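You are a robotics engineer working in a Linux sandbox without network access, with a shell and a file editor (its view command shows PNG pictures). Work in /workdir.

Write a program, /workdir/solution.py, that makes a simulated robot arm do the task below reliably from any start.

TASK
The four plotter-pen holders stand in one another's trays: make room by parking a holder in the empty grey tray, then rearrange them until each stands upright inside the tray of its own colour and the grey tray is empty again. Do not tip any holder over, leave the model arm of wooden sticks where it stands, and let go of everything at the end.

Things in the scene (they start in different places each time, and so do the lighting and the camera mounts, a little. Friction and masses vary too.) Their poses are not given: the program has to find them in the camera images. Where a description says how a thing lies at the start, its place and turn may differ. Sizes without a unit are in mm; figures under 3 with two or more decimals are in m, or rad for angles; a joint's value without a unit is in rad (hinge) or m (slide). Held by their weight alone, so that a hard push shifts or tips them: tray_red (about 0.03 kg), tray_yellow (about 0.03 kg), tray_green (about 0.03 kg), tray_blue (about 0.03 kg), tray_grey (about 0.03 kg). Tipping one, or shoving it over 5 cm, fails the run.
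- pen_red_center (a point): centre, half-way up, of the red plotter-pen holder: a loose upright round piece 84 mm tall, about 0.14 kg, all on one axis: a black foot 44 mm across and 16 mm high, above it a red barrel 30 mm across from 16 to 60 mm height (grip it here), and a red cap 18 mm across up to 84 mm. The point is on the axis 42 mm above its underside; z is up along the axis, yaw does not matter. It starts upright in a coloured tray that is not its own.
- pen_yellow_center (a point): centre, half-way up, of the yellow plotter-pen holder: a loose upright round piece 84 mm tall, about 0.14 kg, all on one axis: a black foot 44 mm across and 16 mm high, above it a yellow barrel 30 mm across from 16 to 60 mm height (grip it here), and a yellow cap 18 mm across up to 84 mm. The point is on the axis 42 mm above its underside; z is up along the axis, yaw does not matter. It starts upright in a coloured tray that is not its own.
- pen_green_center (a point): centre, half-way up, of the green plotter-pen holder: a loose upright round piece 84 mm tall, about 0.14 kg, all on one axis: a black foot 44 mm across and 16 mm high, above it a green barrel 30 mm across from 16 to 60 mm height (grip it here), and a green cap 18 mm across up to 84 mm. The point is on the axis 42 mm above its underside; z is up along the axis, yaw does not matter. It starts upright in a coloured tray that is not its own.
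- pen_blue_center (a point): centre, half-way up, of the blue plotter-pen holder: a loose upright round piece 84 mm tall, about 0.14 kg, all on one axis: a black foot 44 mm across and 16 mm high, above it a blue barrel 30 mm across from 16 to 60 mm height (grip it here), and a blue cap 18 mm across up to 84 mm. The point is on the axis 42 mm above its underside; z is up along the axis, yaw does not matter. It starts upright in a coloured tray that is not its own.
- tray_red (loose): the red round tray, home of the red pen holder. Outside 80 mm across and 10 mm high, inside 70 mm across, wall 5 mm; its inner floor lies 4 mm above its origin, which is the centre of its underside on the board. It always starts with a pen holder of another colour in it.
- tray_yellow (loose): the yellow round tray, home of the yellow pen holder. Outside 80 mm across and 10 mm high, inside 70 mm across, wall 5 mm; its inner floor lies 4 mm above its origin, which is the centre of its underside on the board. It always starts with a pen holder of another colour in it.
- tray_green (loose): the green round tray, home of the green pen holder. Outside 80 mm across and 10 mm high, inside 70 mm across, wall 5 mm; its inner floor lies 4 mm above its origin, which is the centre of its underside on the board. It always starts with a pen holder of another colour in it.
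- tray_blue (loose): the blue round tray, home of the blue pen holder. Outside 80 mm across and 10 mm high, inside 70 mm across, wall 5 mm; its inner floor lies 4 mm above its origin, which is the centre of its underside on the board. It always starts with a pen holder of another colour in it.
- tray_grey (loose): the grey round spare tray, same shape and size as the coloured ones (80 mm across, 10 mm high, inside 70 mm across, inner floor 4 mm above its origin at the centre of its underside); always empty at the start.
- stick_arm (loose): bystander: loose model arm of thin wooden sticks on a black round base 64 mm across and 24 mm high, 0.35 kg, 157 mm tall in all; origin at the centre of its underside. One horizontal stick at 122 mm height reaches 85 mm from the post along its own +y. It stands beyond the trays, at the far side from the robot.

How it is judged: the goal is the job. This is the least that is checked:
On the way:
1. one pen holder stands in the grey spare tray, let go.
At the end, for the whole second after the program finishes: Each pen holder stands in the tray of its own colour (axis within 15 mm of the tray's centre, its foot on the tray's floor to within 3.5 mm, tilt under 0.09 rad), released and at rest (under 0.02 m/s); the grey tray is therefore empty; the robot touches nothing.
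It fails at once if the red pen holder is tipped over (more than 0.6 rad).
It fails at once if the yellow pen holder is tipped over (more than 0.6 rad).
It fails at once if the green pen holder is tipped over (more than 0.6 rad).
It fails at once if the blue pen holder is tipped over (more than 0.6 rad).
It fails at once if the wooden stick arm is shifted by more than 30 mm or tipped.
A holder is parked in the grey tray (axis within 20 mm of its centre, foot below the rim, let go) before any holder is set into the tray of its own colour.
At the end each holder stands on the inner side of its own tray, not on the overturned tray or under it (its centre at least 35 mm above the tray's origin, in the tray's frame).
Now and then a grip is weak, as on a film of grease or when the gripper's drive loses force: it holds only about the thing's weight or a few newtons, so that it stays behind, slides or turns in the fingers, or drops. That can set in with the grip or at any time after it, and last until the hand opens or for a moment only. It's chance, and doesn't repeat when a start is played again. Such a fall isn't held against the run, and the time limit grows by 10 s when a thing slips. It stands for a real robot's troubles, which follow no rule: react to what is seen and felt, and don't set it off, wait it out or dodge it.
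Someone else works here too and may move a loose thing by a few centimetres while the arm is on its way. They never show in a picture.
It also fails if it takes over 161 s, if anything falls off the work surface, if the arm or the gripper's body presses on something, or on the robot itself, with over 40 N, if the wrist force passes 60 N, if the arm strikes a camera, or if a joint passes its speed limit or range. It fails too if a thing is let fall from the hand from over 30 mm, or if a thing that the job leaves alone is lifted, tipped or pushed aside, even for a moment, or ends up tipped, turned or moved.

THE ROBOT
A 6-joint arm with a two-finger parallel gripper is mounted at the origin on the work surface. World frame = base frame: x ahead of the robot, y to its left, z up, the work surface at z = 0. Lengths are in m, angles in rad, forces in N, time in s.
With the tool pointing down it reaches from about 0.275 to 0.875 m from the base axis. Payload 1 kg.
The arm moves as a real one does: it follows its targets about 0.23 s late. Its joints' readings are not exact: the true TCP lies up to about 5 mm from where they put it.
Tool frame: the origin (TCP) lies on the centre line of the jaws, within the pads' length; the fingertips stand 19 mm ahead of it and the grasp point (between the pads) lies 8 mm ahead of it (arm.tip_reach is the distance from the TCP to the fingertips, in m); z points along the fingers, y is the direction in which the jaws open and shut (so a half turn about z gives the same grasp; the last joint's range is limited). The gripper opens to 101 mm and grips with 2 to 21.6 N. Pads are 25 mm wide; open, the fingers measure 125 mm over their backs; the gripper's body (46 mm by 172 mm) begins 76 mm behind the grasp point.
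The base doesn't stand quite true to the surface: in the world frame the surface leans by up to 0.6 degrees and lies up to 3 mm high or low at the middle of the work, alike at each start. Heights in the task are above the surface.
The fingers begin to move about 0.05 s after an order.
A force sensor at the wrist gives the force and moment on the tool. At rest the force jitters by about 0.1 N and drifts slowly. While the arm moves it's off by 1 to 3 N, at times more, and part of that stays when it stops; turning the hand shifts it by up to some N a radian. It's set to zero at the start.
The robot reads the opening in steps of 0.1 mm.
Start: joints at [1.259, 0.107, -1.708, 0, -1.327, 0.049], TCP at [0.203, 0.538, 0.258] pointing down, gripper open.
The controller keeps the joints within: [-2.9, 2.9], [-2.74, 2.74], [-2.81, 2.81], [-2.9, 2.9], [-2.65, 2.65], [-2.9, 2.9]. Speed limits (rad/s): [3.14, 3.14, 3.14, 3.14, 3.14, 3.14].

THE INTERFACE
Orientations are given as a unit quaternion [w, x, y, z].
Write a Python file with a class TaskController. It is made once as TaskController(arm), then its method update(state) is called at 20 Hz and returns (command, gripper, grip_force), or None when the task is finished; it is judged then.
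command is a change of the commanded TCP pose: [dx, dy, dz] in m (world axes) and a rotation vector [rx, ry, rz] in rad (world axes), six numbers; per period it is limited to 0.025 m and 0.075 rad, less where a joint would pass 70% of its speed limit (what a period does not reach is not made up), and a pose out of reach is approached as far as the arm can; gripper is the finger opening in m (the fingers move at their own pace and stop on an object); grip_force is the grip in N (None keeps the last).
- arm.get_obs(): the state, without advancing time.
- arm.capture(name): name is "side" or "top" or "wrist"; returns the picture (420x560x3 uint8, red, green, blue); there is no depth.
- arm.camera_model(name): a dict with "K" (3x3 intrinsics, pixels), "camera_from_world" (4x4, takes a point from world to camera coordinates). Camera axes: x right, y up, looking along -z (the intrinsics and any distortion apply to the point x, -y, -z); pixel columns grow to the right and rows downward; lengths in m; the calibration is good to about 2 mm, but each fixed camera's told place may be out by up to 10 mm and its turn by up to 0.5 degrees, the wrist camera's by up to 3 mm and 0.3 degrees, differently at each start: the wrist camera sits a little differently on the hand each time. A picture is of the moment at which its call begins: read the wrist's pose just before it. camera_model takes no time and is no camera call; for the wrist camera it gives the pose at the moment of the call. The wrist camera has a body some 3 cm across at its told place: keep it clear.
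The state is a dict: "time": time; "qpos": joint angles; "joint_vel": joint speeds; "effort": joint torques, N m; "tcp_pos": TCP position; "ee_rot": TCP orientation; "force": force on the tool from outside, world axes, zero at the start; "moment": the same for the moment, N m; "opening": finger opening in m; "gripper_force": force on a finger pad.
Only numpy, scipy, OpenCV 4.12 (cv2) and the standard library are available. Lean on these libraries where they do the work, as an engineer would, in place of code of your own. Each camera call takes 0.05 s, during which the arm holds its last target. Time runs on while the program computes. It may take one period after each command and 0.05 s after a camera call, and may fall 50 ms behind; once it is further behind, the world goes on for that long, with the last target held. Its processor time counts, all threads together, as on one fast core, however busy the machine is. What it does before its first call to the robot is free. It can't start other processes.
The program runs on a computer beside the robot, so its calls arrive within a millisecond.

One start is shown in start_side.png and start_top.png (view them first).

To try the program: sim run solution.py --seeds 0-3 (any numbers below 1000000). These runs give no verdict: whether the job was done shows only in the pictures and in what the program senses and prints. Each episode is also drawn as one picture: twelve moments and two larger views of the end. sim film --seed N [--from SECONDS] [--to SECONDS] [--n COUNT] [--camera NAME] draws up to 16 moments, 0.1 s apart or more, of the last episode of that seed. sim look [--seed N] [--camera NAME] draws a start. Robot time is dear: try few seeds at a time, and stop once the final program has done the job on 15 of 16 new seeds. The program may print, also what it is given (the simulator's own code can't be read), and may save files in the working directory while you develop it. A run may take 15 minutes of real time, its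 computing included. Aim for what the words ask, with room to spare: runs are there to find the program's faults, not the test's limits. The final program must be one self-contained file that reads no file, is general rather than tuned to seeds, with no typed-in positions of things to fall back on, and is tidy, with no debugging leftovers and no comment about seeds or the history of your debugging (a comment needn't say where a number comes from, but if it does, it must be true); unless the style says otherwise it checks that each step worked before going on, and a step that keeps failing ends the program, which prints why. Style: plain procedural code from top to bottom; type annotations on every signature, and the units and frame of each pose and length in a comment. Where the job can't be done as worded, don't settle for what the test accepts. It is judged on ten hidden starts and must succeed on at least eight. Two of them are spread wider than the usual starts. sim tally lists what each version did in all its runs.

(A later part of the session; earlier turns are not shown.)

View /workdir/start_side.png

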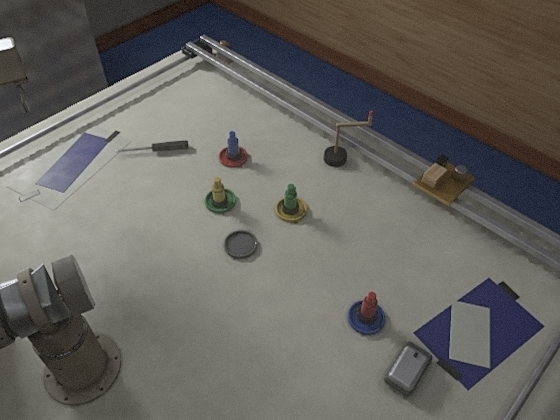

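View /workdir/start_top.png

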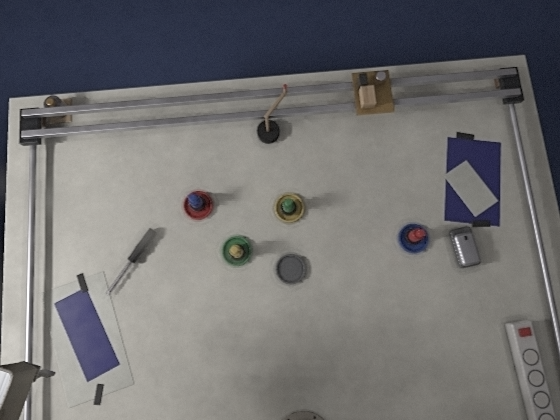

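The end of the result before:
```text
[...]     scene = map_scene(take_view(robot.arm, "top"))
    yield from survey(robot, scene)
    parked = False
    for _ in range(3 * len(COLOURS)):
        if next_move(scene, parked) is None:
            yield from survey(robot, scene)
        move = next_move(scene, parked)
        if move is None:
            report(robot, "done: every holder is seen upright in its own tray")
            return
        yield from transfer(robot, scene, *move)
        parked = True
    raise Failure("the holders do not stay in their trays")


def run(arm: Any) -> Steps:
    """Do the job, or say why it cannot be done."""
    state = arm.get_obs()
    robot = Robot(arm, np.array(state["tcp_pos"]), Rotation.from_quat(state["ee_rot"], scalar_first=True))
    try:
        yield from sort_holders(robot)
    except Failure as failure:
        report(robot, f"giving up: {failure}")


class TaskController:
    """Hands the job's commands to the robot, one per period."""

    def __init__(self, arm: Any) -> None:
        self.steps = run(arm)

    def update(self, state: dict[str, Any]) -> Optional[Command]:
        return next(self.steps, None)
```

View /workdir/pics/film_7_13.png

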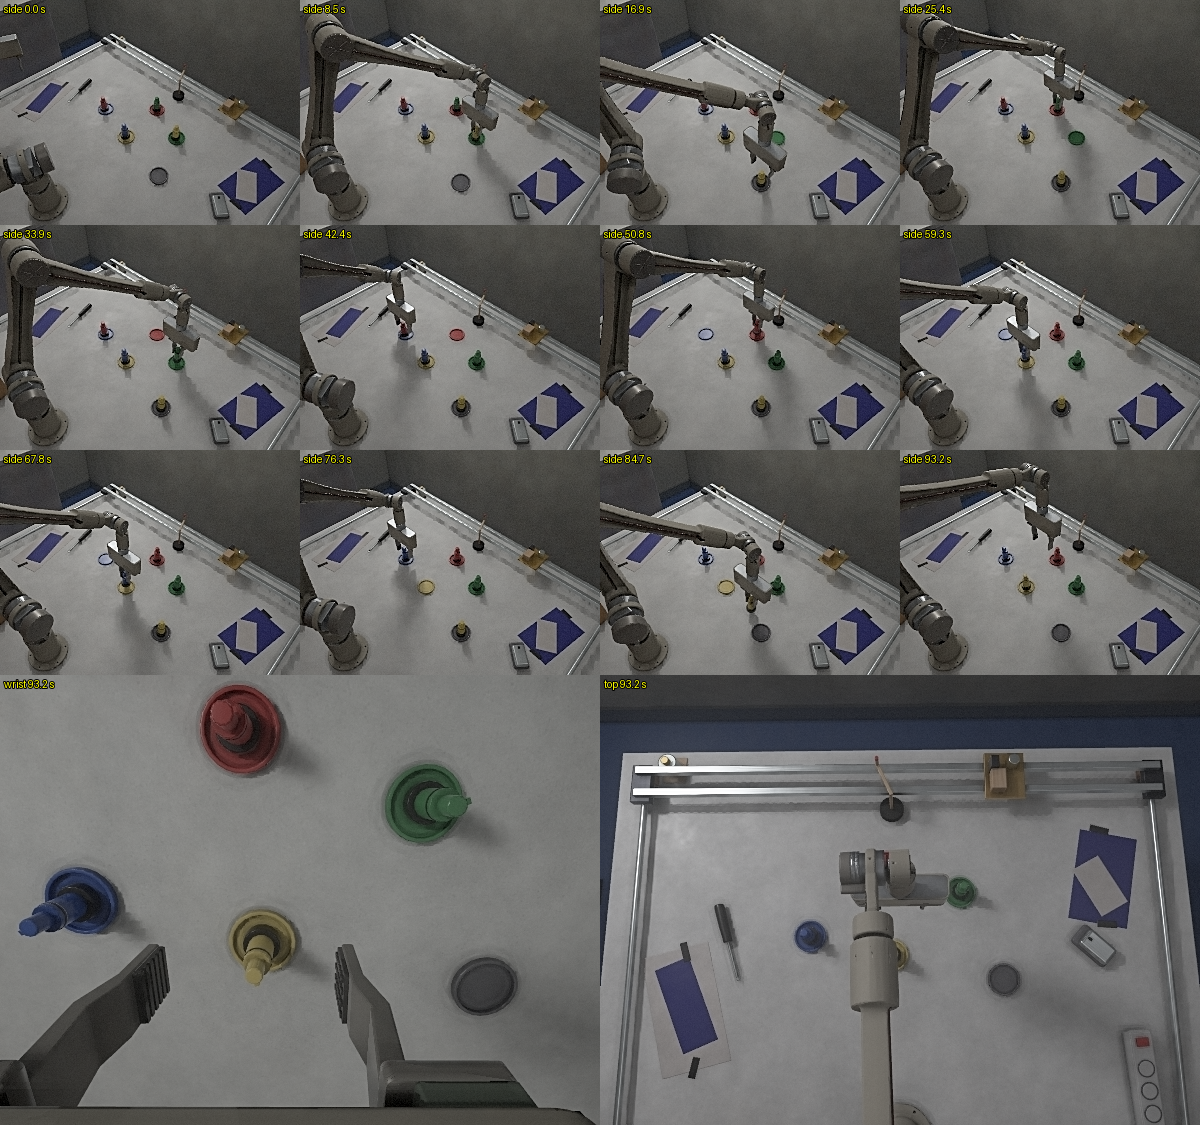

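```bash
cd /workdir; python3 - <<'E'
from ed import *
rep('''def locate(''','''def vacant_shifts(thing: Thing, shifts: np.ndarray, others: list[Thing]) -> np.ndarray:
    """Those shifts (m, world axes) that do not put the thing well into one of the others."""
    for other in others:
        if other is not thing:
            room = 0.8 * (thing.parts[0][0] + other.parts[0][0])
            shifts = shifts[np.linalg.norm(thing.pos + shifts - other.pos, axis=1) > room]
    return shifts


def locate(''')
rep('''    shifts = level_shifts(0.35, 0.54, 0.005)
    for other in taken:
        shifts = shifts[np.linalg.norm(thing.pos + shifts - other.pos, axis=1) > 0.065]
    thing, score = locate(view, thing, shifts)
''','''    thing, score = locate(view, thing, vacant_shifts(thing, level_shifts(0.35, 0.54, 0.005), taken))
''')
rep('''            far, far_score = locate(view, thing, level_shifts(SEARCH, SEARCH, 0.003))
''','''            alike = [other for other in all_things(scene) if len(other.parts) == len(thing.parts)]
            shifts = vacant_shifts(thing, level_shifts(SEARCH, SEARCH, 0.003), alike)
            far, far_score = locate(view, thing, shifts)
''')
rep("SEARCH = 0.060","SEARCH = 0.069")
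rep("a change of place that calls for a new plan","a change of place that is more than measuring error")
rep("# it can only have gone behind the fingers","# it may have been moved behind the fingers")
rep('''    taken = list(trays.values())
    stand = find_anywhere(view, "stick arm", (STAND_RADIUS, 0.0, 0.024, "dark"), taken)
    trays["grey"] = find_anywhere(view, "grey tray", (TRAY_RADIUS, 0.0, 0.010, "grey"), taken + [stand])
''','''    taken = list(trays.values())
    stand = find_anywhere(view, "stick arm", (STAND_RADIUS, 0.0, 0.024, "dark"), taken)
    spare = find_anywhere(view, "grey tray", (TRAY_RADIUS, 0.0, 0.010, "dark"), taken + [stand])
    trays["grey"] = Thing(spare.name, [(TRAY_RADIUS, 0.0, 0.010, "grey")], spare.pos)
''')
save()
from an import *
P=pickle.load(open('d/probe.pkl','rb'))
for i in [1,2,3,4,5,6]+list(range(8,32)):
  v=off.view(('top',P[0][1],P[0][2],cv2.imread(f'pics/look_{i}.png')[...,::-1].copy())); sc=S.map_scene(v); r=[]
  for th in [*sc.trays.values(),sc.stand]:
    if th.name=='grey tray': r.append('g%.2f'%S.locate(v,th,np.zeros((1,3)))[1]); th=S.Thing('',[(.04,0,.01,'dark')],th.pos)
    t=S.Thing('',th.parts,np.array([.55,0,0])); sh=S.vacant_shifts(t,S.level_shifts(.35,.54,.005),[*sc.trays.values(),sc.stand])
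    r.append('%.2f/%.2f'%(S.match(v,th,np.zeros((1,3)))[0],S.locate(v,t,sh)[1]))
  print(i,*r)
E
sim run solution.py --seeds 100-103
```

```text
1 0.93/0.11 0.86/0.31 0.81/0.10 0.92/0.46 g0.79 0.92/0.43 0.95/0.51
2 0.92/0.08 0.84/0.32 0.82/0.09 0.79/0.45 g0.69 0.89/0.42 0.96/0.48
3 0.93/0.12 0.71/0.31 0.74/0.10 0.91/0.45 g0.83 0.84/0.43 0.95/0.47
4 0.93/0.09 0.84/0.36 0.65/0.10 0.81/0.46 g0.85 0.91/0.47 0.95/0.42
5 0.94/0.16 0.84/0.34 0.79/0.11 0.78/0.44 g0.78 0.90/0.43 0.96/0.56
6 0.87/0.16 0.80/0.32 0.68/0.09 0.83/0.40 g0.75 0.86/0.41 0.91/0.42
8 0.85/0.14 0.70/0.33 0.65/0.08 0.86/0.45 g0.78 0.85/0.39 0.96/0.34
9 0.91/0.11 0.70/0.32 0.69/0.11 0.92/0.44 g0.84 0.89/0.41 0.93/0.50
10 0.92/0.15 0.69/0.31 0.68/0.12 0.92/0.45 g0.80 0.90/0.46 0.97/0.47
11 0.86/0.16 0.78/0.31 0.73/0.07 0.78/0.41 g0.72 0.86/0.38 0.93/0.38
12 0.93/0.14 0.67/0.33 0.84/0.09 0.93/0.45 g0.84 0.90/0.54 0.96/0.41
13 0.85/0.13 0.82/0.30 0.58/0.08 0.71/0.43 g0.66 0.89/0.44 0.89/0.38
14 0.93/0.09 0.87/0.34 0.80/0.10 0.92/0.45 g0.75 0.90/0.41 0.97/0.45
15 0.86/0.12 0.80/0.31 0.75/0.10 0.86/0.39 g0.68 0.88/0.36 0.95/0.37
16 0.80/0.14 0.72/0.33 0.75/0.08 0.92/0.47 g0.90 0.91/0.42 0.96/0.46
17 0.73/0.13 0.78/0.35 0.77/0.07 0.72/0.46 g0.70 0.90/0.45 0.96/0.37
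18 0.90/0.13 0.82/0.29 0.81/0.09 0.92/0.44 g0.87 0.90/0.42 0.97/0.38
19 0.82/0.14 0.68/0.32 0.73/0.08 0.82/0.46 g0.70 0.89/0.48 0.94/0.51
20 0.93/0.09 0.82/0.32 0.68/0.11 0.93/0.47 g0.89 0.91/0.43 0.95/0.40
21 0.91/0.14 0.84/0.33 0.69/0.10 0.79/0.48 g0.76 0.86/0.50 0.96/0.42
22 0.82/0.12 0.86/0.33 0.64/0.09 0.77/0.44 g0.88 0.90/0.40 0.96/0.41
23 0.80/0.12 0.66/0.32 0.67/0.09 0.81/0.43 g0.65 0.83/0.40 0.91/0.46
24 0.90/0.16 0.80/0.33 0.70/0.08 0.86/0.40 g0.76 0.90/0.42 0.95/0.37
25 0.93/0.18 0.86/0.32 0.71/0.08 0.90/0.45 g0.80 0.86/0.46 0.95/0.44
26 0.93/0.12 0.68/0.31 0.63/0.10 0.91/0.47 g0.86 0.90/0.40 0.96/0.42
27 0.92/0.12 0.87/0.34 0.67/0.10 0.83/0.44 g0.71 0.90/0.46 0.96/0.38
28 0.90/0.12 0.86/0.34 0.68/0.08 0.92/0.45 g0.71 0.90/0.55 0.93/0.44
29 0.80/0.14 0.80/0.31 0.80/0.09 0.77/0.44 g0.71 0.90/0.46 0.95/0.45
30 0.92/0.15 0.74/0.35 0.80/0.10 0.92/0.46 g0.79 0.91/0.42 0.97/0.39
31 0.86/0.10 0.85/0.31 0.73/0.11 0.87/0.48 g0.89 0.87/0.41 0.96/0.37
seed 100: ran (74.52 s, 1.02 s of it while the program computed)
  peaks (forces smoothed over 0.04 s; joint_speed as a share of its limit): {'wrist_N': 5.2, 'joint_speed': 0.23}
  printed:
      14.0 s  yellow holder stands in the grey tray, 2.3 mm off centre
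      29.6 s  blue holder stands in the blue tray, 1.5 mm off centre
      35.3 s  red holder to the red tray: the grip gave way
      45.4 s  red holder stands in the red tray, 1.1 mm off centre
      56.7 s  green holder stands in the green tray, 1.1 mm off centre
      70.4 s  yellow holder stands in the yellow tray, 1.2 mm off centre
      73.2 s  done: every holder is seen upright in its own tray
seed 101: ran (78.75 s, 0.4 s of it while the program computed)
  peaks (forces smoothed over 0.04 s; joint_speed as a share of its limit): {'wrist_N': 4.88, 'joint_speed': 0.21}
  printed:
      12.9 s  green holder stands in the grey tray, 1.4 mm off centre
      28.6 s  yellow holder stands in the yellow tray, 3.9 mm off centre
      42.9 s  green holder stands in the green tray, 1.6 mm off centre
      54.2 s  red holder stands in the grey tray, 1.6 mm off centre
      64.3 s  blue holder stands in the blue tray, 1.4 mm off centre
      76.3 s  red holder stands in the red tray, 1.8 mm off centre
      77.5 s  done: every holder is seen upright in its own tray
seed 102: ran (76.05 s, 1.3 s of it while the program computed)
  peaks (forces smoothed over 0.04 s; joint_speed as a share of its limit): {'wrist_N': 4.33, 'joint_speed': 0.24}; upsets: ['tray_grey was moved 26 mm at 3.8 s']
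  printed:
      15.6 s  green holder stands in the grey tray, 2.3 mm off centre
      29.2 s  red holder stands in the red tray, 1.6 mm off centre
      45.3 s  blue holder stands in the blue tray, 1.2 mm off centre
      60.2 s  yellow holder stands in the yellow tray, 1.3 mm off centre
      71.8 s  green holder stands in the green tray, 0.7 mm off centre
      74.8 s  done: every holder is seen upright in its own tray
seed 103: ran (86.3 s, 0.9 s of it while the program computed)
  peaks (forces smoothed over 0.04 s; joint_speed as a share of its limit): {'wrist_N': 5.19, 'joint_speed': 0.31}; upsets: ['tray_grey was moved 18 mm at 4.2 s']
  printed:
      14.6 s  red holder stands in the grey tray, 0.8 mm off centre
      30.1 s  green holder stands in the green tray, 2.4 mm off centre
      46.6 s  red holder stands in the red tray, 3.3 mm off centre
      58.8 s  yellow holder stands in the grey tray, 1.1 mm off centre
      69.5 s  blue holder stands in the blue tray, 2.6 mm off centre
      82.5 s  yellow holder stands in the yellow tray, 1.3 mm off centre
      85.0 s  done: every holder is seen upright in its own tray
seed 100 drawn, picture: /workdir/pics/film_11_100.png
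seed 101 drawn, picture: /workdir/pics/film_11_101.png
seed 102 drawn, picture: /workdir/pics/film_11_102.png
seed 103 drawn, picture: /workdir/pics/film_11_103.png
4 run
```

```bash
cd /workdir; python3 - <<'E'
from ed import *
rep('''    if score < SEEN:
        raise Failure(f"the top''','''    if score < GLIMPSED:
        raise Failure(f"the top''')
rep("score < 0.75 * SEEN or","score < GLIMPSED or")
rep("SEEN = 0.45  # outline match (0 to 1) that counts as a sighting","GLIMPSED = 0.33  # outline match (0 to 1) below which a thing is taken to be absent\nSEEN = 0.45  # enough to measure its place")
rep("enough to believe that a thing has been moved","enough to believe that it has been moved")
save()
E
md5sum solution.py; sim run solution.py --seeds 200-203
```

```bash
cd /workdir; sim run solution.py --seeds 204-207
```

```text
d95e39b16ecef0e0cf6147704eb01ca6  solution.py
seed 200: ran (72.33 s, 0.82 s of it while the program computed)
  peaks (forces smoothed over 0.04 s; joint_speed as a share of its limit): {'wrist_N': 5.61, 'joint_speed': 0.22}
  printed:
       8.7 s  red holder to the grey tray: the grip gave way
      17.2 s  red holder stands in the grey tray, 1.1 mm off centre
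      29.1 s  green holder stands in the green tray, 0.8 mm off centre
      43.8 s  yellow holder stands in the yellow tray, 2.2 mm off centre
      58.1 s  blue holder stands in the blue tray, 0.9 mm off centre
      69.8 s  red holder stands in the red tray, 1.8 mm off centre
      71.0 s  done: every holder is seen upright in its own tray
seed 201: ran (76.54 s, 0.34 s of it while the program computed)
  peaks (forces smoothed over 0.04 s; joint_speed as a share of its limit): {'wrist_N': 6.13, 'joint_speed': 0.27}
  printed:
      10.0 s  red holder to the grey tray: the grip gave way
      19.1 s  red holder stands in the grey tray, 0.5 mm off centre
      25.1 s  blue holder to the blue tray: the grip gave way
      36.1 s  blue holder stands in the blue tray, 0.5 mm off centre
      47.2 s  yellow holder stands in the yellow tray, 3.3 mm off centre
      60.0 s  green holder stands in the green tray, 0.7 mm off centre
      72.6 s  red holder stands in the red tray, 0.5 mm off centre
      75.2 s  done: every holder is seen upright in its own tray
seed 202: ran (85.15 s, 1.4 s of it while the program computed)
  peaks (forces smoothed over 0.04 s; joint_speed as a share of its limit): {'wrist_N': 5.43, 'joint_speed': 0.26}
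  printed:
      13.9 s  blue holder stands in the grey tray, 1.0 mm off centre
      29.2 s  yellow holder stands in the yellow tray, 1.5 mm off centre
      43.5 s  blue holder stands in the blue tray, 1.2 mm off centre
      55.6 s  red holder stands in the grey tray, 1.1 mm off centre
      66.3 s  green holder stands in the green tray, 2.7 mm off centre
      81.2 s  red holder stands in the red tray, 2.7 mm off centre
      83.8 s  done: every holder is seen upright in its own tray
seed 203: ran (99.47 s, 0.67 s of it while the program computed)
  peaks (forces smoothed over 0.04 s; joint_speed as a share of its limit): {'wrist_N': 5.63, 'joint_speed': 0.25}; upsets: ['tray_grey was moved 23 mm at 11.7 s']
  printed:
      18.8 s  green holder stands in the grey tray, 0.9 mm off centre
      36.7 s  yellow holder stands in the yellow tray, 1.4 mm off centre
      53.6 s  green holder stands in the green tray, 0.7 mm off centre
      67.0 s  red holder stands in the grey tray, 2.2 mm off centre
      78.2 s  blue holder stands in the blue tray, 1.7 mm off centre
      91.9 s  red holder stands in the red tray, 1.6 mm off centre
      98.2 s  done: every holder is seen upright in its own tray
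seed 200 drawn, picture: /workdir/pics/film_15_200.png
seed 201 drawn, picture: /workdir/pics/film_15_201.png
seed 202 drawn, picture: /workdir/pics/film_15_202.png
seed 203 drawn, picture: /workdir/pics/film_15_203.png
4 run
```

```text
seed 204: ran (64.53 s, 0.72 s of it while the program computed)
  peaks (forces smoothed over 0.04 s; joint_speed as a share of its limit): {'wrist_N': 5.45, 'joint_speed': 0.41}
  printed:
      13.2 s  blue holder stands in the grey tray, 0.7 mm off centre
      24.2 s  yellow holder stands in the yellow tray, 0.4 mm off centre
      37.4 s  green holder stands in the green tray, 1.3 mm off centre
      49.5 s  red holder stands in the red tray, 0.5 mm off centre
      61.9 s  blue holder stands in the blue tray, 1.2 mm off centre
      63.2 s  done: every holder is seen upright in its own tray
seed 205: ran (67.58 s, 1.27 s of it while the program computed)
  peaks (forces smoothed over 0.04 s; joint_speed as a share of its limit): {'wrist_N': 5.87, 'joint_speed': 0.23}; upsets: ['tray_grey was moved 21 mm at 4.6 s']
  printed:
      14.6 s  yellow holder stands in the grey tray, 0.2 mm off centre
      30.5 s  green holder stands in the green tray, 3.3 mm off centre
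      41.9 s  red holder stands in the red tray, 1.4 mm off centre
      52.4 s  blue holder stands in the blue tray, 2.2 mm off centre
      64.4 s  yellow holder stands in the yellow tray, 2.5 mm off centre
      66.3 s  done: every holder is seen upright in its own tray
seed 206: ran (85.91 s, 1.56 s of it while the program computed)
  peaks (forces smoothed over 0.04 s; joint_speed as a share of its limit): {'wrist_N': 5.43, 'joint_speed': 0.25}; upsets: ['tray_grey was moved 22 mm at 8.9 s']
  printed:
      15.8 s  blue holder stands in the grey tray, 0.9 mm off centre
      28.5 s  red holder stands in the red tray, 1.1 mm off centre
      43.2 s  blue holder stands in the blue tray, 0.9 mm off centre
      55.5 s  green holder stands in the grey tray, 0.3 mm off centre
      67.0 s  yellow holder stands in the yellow tray, 1.4 mm off centre
      81.7 s  green holder stands in the green tray, 2.0 mm off centre
      84.6 s  done: every holder is seen upright in its own tray
seed 207: ran (75.21 s, 0.51 s of it while the program computed)
  peaks (forces smoothed over 0.04 s; joint_speed as a share of its limit): {'wrist_N': 4.85, 'joint_speed': 0.25}; upsets: ['tray_grey was moved 16 mm at 3.2 s']
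  printed:
      15.4 s  yellow holder stands in the grey tray, 2.5 mm off centre
      29.5 s  green holder stands in the green tray, 2.1 mm off centre
      45.2 s  red holder stands in the red tray, 1.4 mm off centre
      57.0 s  blue holder stands in the blue tray, 0.7 mm off centre
      70.7 s  yellow holder stands in the yellow tray, 0.9 mm off centre
      73.9 s  done: every holder is seen upright in its own tray
seed 204 drawn, picture: /workdir/pics/film_19_204.png
seed 205 drawn, picture: /workdir/pics/film_19_205.png
seed 206 drawn, picture: /workdir/pics/film_19_206.png
seed 207 drawn, picture: /workdir/pics/film_19_207.png
4 run
```

```bash
cd /workdir; sim run solution.py --seeds 208-211; sim run solution.py --seeds 212-215
```

```text
seed 208: ran (78.1 s, 0.7 s of it while the program computed)
  peaks (forces smoothed over 0.04 s; joint_speed as a share of its limit): {'wrist_N': 5.22, 'joint_speed': 0.24}
  printed:
      14.8 s  blue holder stands in the grey tray, 2.7 mm off centre
      25.5 s  red holder stands in the red tray, 3.1 mm off centre
      37.0 s  blue holder stands in the blue tray, 1.0 mm off centre
      50.5 s  green holder stands in the grey tray, 2.0 mm off centre
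      61.3 s  yellow holder stands in the yellow tray, 1.1 mm off centre
      74.9 s  green holder stands in the green tray, 2.7 mm off centre
      76.8 s  done: every holder is seen upright in its own tray
seed 209: ran (76.13 s, 0.68 s of it while the program computed)
  peaks (forces smoothed over 0.04 s; joint_speed as a share of its limit): {'wrist_N': 5.42, 'joint_speed': 0.26}
  printed:
      15.3 s  yellow holder stands in the grey tray, 1.0 mm off centre
      29.4 s  green holder stands in the green tray, 1.8 mm off centre
      40.6 s  red holder stands in the red tray, 0.7 mm off centre
      51.5 s  blue holder stands in the blue tray, 1.6 mm off centre
      67.1 s  yellow holder stands in the yellow tray, 0.7 mm off centre
      72.1 s  blue holder stands in the blue tray, 1.3 mm off centre
      74.8 s  done: every holder is seen upright in its own tray
seed 210: ran (75.93 s, 0.72 s of it while the program computed)
  peaks (forces smoothed over 0.04 s; joint_speed as a share of its limit): {'wrist_N': 3.81, 'joint_speed': 0.27}; upsets: ['tray_grey was moved 23 mm at 5.1 s']
  printed:
      14.4 s  yellow holder stands in the grey tray, 2.1 mm off centre
      28.1 s  blue holder stands in the blue tray, 1.5 mm off centre
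      40.5 s  red holder stands in the red tray, 2.7 mm off centre
      52.0 s  green holder stands in the green tray, 1.6 mm off centre
      67.8 s  yellow holder stands in the yellow tray, 2.0 mm off centre
      73.3 s  green holder stands in the green tray, 1.0 mm off centre
      74.6 s  done: every holder is seen upright in its own tray
seed 211: ran (80.42 s, 1.22 s of it while the program computed)
  peaks (forces smoothed over 0.04 s; joint_speed as a share of its limit): {'wrist_N': 3.83, 'joint_speed': 0.3}; upsets: ['tray_grey was moved 22 mm at 5.6 s']
  printed:
      14.9 s  yellow holder stands in the grey tray, 2.1 mm off centre
      25.4 s  green holder stands in the green tray, 2.0 mm off centre
      37.4 s  yellow holder stands in the yellow tray, 1.1 mm off centre
      49.6 s  blue holder stands in the grey tray, 0.7 mm off centre
      61.4 s  red holder stands in the red tray, 0.3 mm off centre
      76.3 s  blue holder stands in the blue tray, 2.2 mm off centre
      79.1 s  done: every holder is seen upright in its own tray
seed 208 drawn, picture: /workdir/pics/film_23_208.png
seed 209 drawn, picture: /workdir/pics/film_23_209.png
seed 210 drawn, picture: /workdir/pics/film_23_210.png
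seed 211 drawn, picture: /workdir/pics/film_23_211.png
4 run
seed 212: ran (77.36 s, 0.61 s of it while the program computed)
  peaks (forces smoothed over 0.04 s; joint_speed as a share of its limit): {'wrist_N': 5.4, 'joint_speed': 0.23}
  printed:
      13.6 s  red holder stands in the grey tray, 2.8 mm off centre
      26.6 s  blue holder stands in the blue tray, 3.5 mm off centre
      38.6 s  red holder stands in the red tray, 0.8 mm off centre
      49.5 s  yellow holder stands in the grey tray, 1.4 mm off centre
      62.9 s  green holder stands in the green tray, 3.0 mm off centre
      74.8 s  yellow holder stands in the yellow tray, 1.7 mm off centre
      76.1 s  done: every holder is seen upright in its own tray
seed 213: ran (84.65 s, 0.7 s of it while the program computed)
  peaks (forces smoothed over 0.04 s; joint_speed as a share of its limit): {'wrist_N': 4.74, 'joint_speed': 0.26}
  printed:
      14.7 s  yellow holder stands in the grey tray, 0.5 mm off centre
      30.1 s  blue holder stands in the blue tray, 0.5 mm off centre
      44.3 s  yellow holder stands in the yellow tray, 0.5 mm off centre
      56.3 s  green holder stands in the grey tray, 0.9 mm off centre
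      67.6 s  red holder stands in the red tray, 0.8 mm off centre
      82.1 s  green holder stands in the green tray, 0.5 mm off centre
      83.3 s  done: every holder is seen upright in its own tray
seed 214: ran (66.33 s, 0.47 s of it while the program computed)
  peaks (forces smoothed over 0.04 s; joint_speed as a share of its limit): {'wrist_N': 4.6, 'joint_speed': 0.23}; upsets: ['tray_grey was moved 24 mm at 8.6 s']
  printed:
      15.6 s  blue holder stands in the grey tray, 2.6 mm off centre
      26.0 s  red holder stands in the red tray, 2.3 mm off centre
      36.3 s  green holder stands in the green tray, 1.8 mm off centre
      47.5 s  yellow holder stands in the yellow tray, 3.0 mm off centre
      63.7 s  blue holder stands in the blue tray, 2.2 mm off centre
      65.0 s  done: every holder is seen upright in its own tray
seed 215: ran (72.24 s, 0.59 s of it while the program computed)
  peaks (forces smoothed over 0.04 s; joint_speed as a share of its limit): {'wrist_N': 5.51, 'joint_speed': 0.29}; upsets: ['tray_grey was moved 25 mm at 4.4 s']
  printed:
      14.8 s  blue holder stands in the grey tray, 0.3 mm off centre
      20.5 s  red holder to the red tray: the grip gave way
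      30.1 s  red holder stands in the red tray, 1.0 mm off centre
      42.9 s  green holder stands in the green tray, 1.6 mm off centre
      54.5 s  yellow holder stands in the yellow tray, 2.5 mm off centre
      68.7 s  blue holder stands in the blue tray, 1.2 mm off centre
      70.9 s  done: every holder is seen upright in its own tray
seed 212 drawn, picture: /workdir/pics/film_27_212.png
seed 213 drawn, picture: /workdir/pics/film_27_213.png
seed 214 drawn, picture: /workdir/pics/film_27_214.png
seed 215 drawn, picture: /workdir/pics/film_27_215.png
4 run
```

```bash
cd /workdir; python3 -c "
import cv2,glob,numpy as np
ims=[]
for s in range(200,216):
    im=cv2.imread(glob.glob(f'pics/film_*_{s}.png')[0]); a=np.hstack([cv2.resize(im[450:675,900:],(450,338),interpolation=cv2.INTER_CUBIC),cv2.resize(im[675:,600:],(450,338),interpolation=cv2.INTER_AREA)]); cv2.putText(a,str(s),(380,30),0,.8,(0,255,255),2); ims.append(a)
for k in (0,1): cv2.imwrite(f'e{k}.png',np.vstack([np.hstack(ims[i:i+2]) for i in range(8*k,8*k+8,2)]))"; md5sum solution.py; sim tally
```

View /workdir/e0.png

View /workdir/e1.png

```text
d95e39b16ecef0e0cf6147704eb01ca6  solution.py
version 1, probe.py: 1 runs, on seeds 1; peak wrist force 2 N, highest fall 0 mm, largest shift of a thing to be left alone 0 mm
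version 2, dev.py: 1 runs, on seeds 1; peak wrist force 7 N, highest fall 0 mm, largest shift of a thing to be left alone 0 mm
version 3, dev.py: 1 runs, on seeds 3; peak wrist force 7 N, highest fall 0 mm, largest shift of a thing to be left alone 0 mm
version 4, dev.py: 1 runs, on seeds 15; peak wrist force 4 N, highest fall 8 mm, largest shift of a thing to be left alone 0 mm
version 5, dev.py: 1 runs, on seeds 15; peak wrist force 5 N, highest fall 17 mm, largest shift of a thing to be left alone 0 mm
version 6, dev.py: 1 runs, on seeds 20; peak wrist force 5 N, highest fall 0 mm, largest shift of a thing to be left alone 0 mm
version 7, dev.py: 1 runs, on seeds 13; peak wrist force 6 N, highest fall 0 mm, largest shift of a thing to be left alone 0 mm
version 8, solution.py: 4 runs, on seeds 100-103; peak wrist force 5 N, highest fall 0 mm, largest shift of a thing to be left alone 0 mm
version 9, solution.py as it stands: 16 runs, on seeds 200-215; peak wrist force 6 N, highest fall 2 mm, largest shift of a thing to be left alone 0 mm
```

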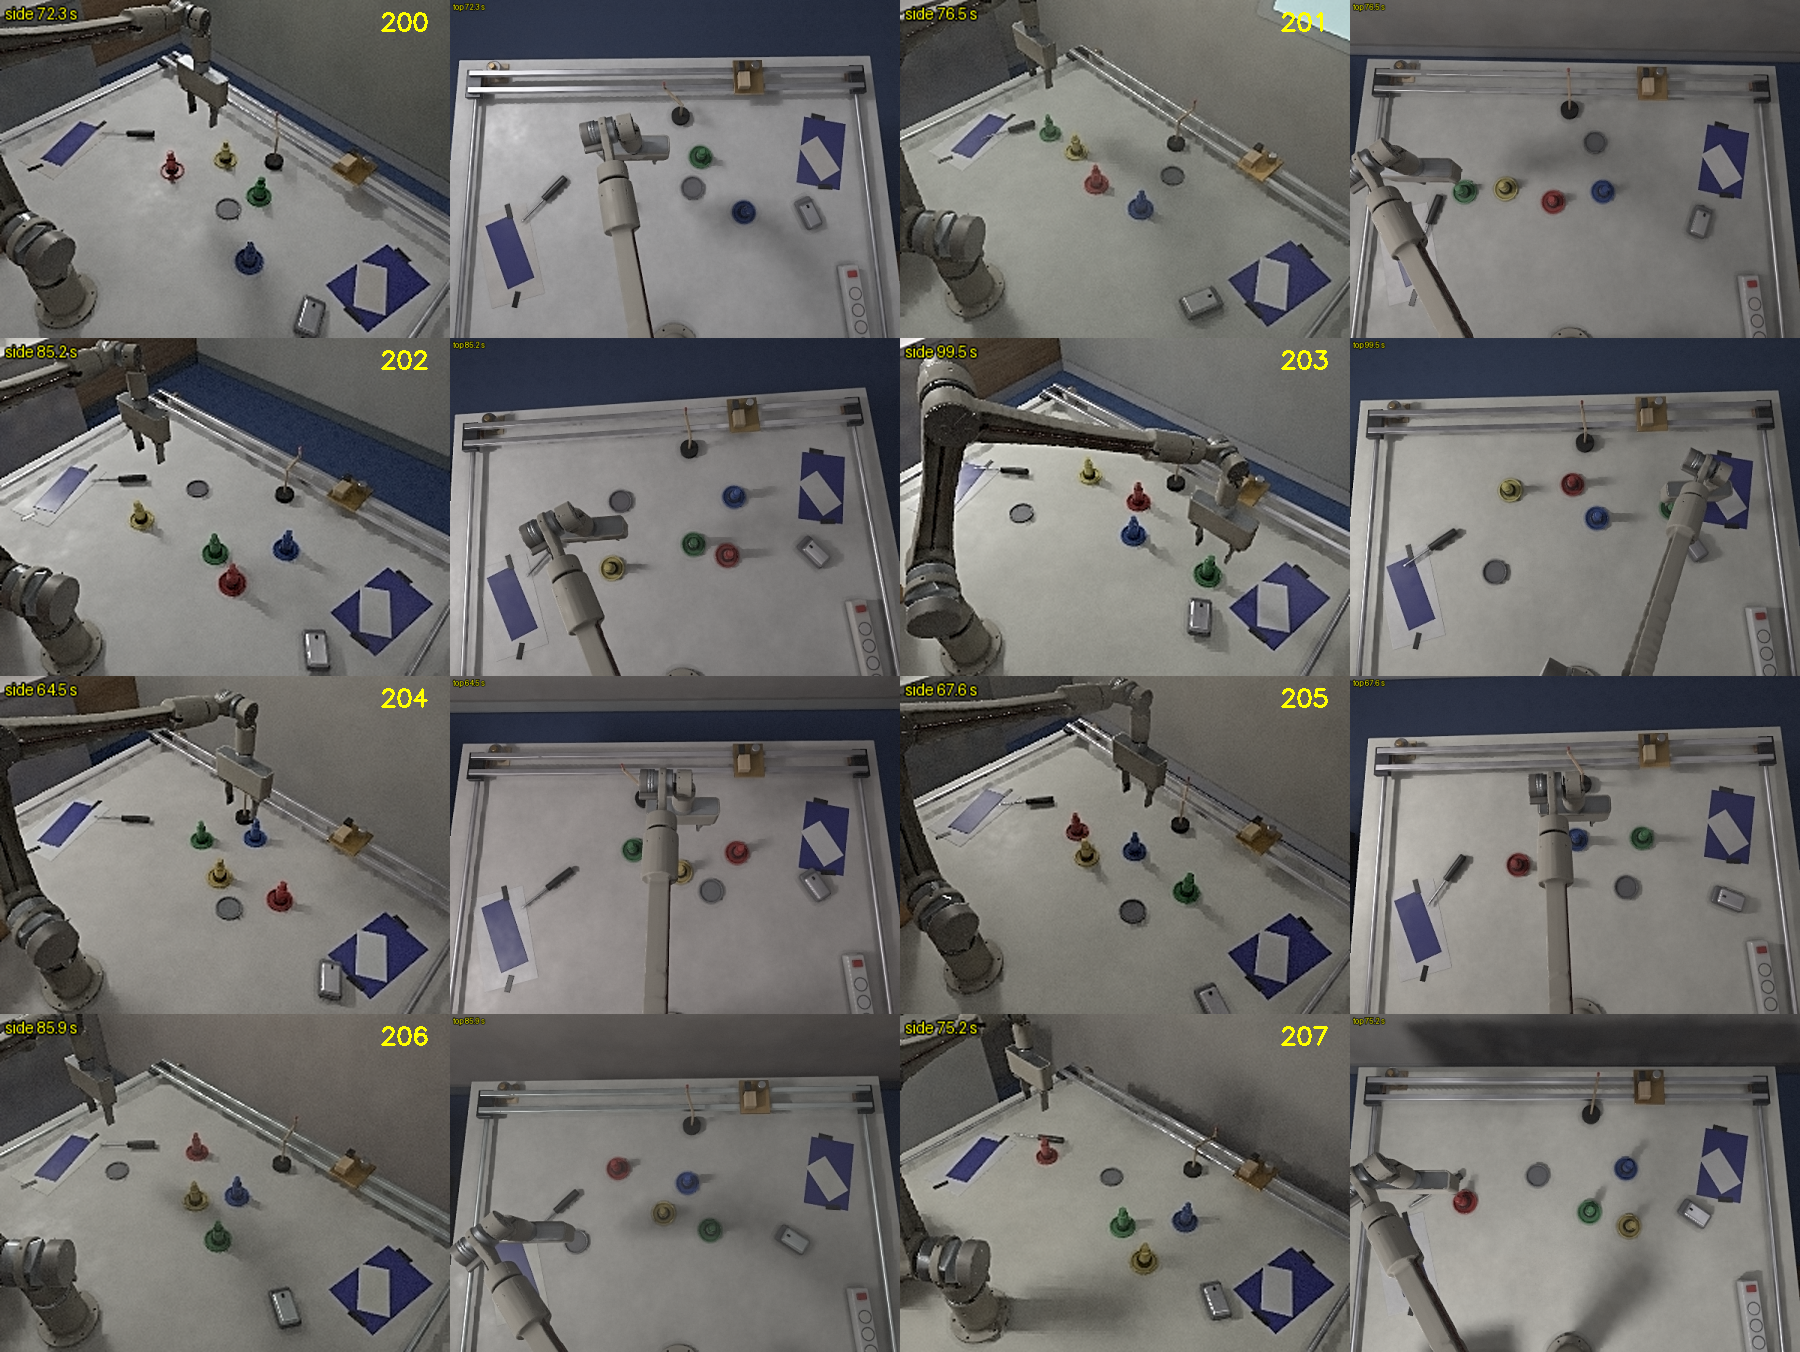

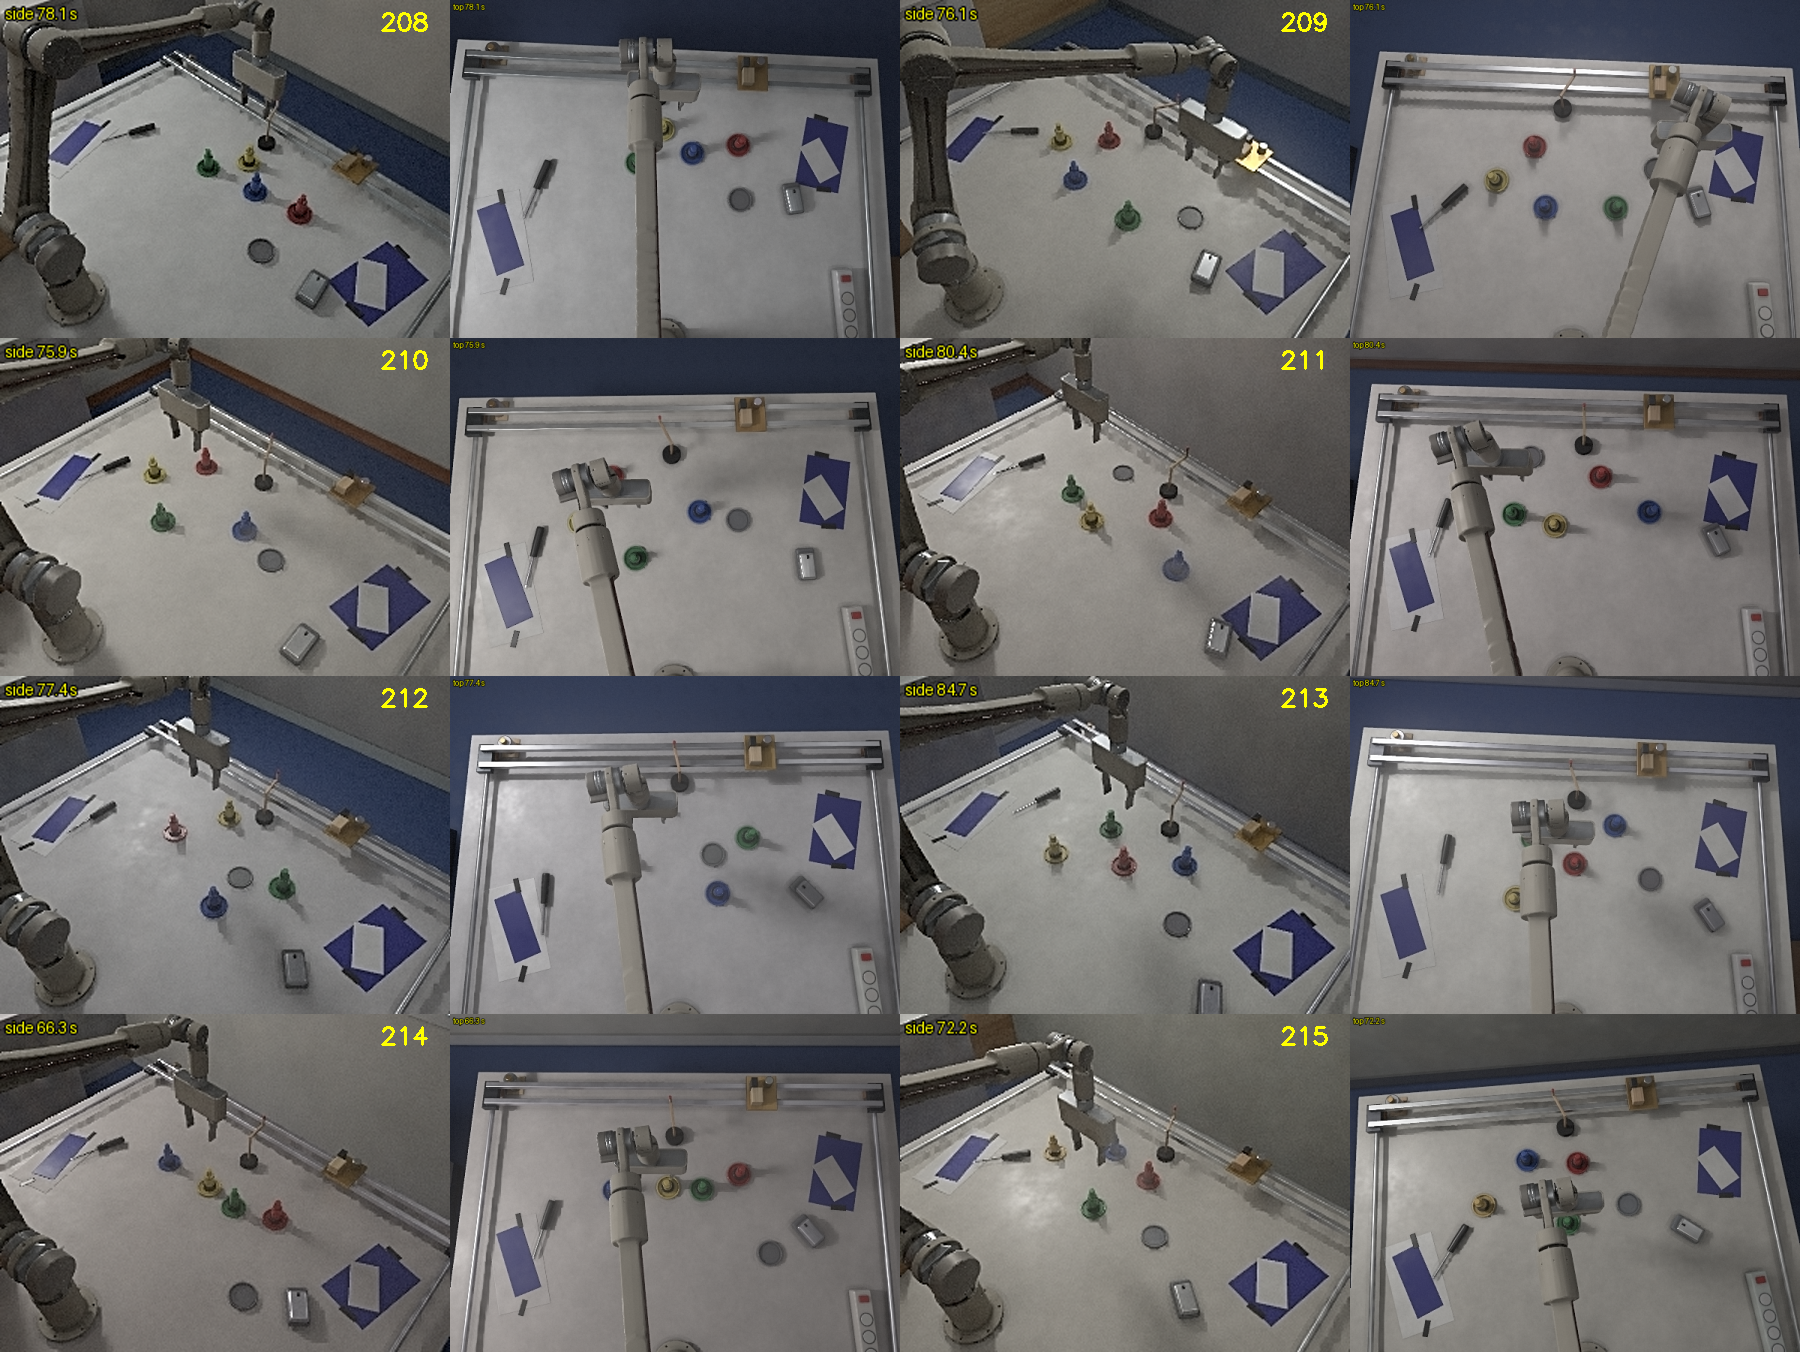

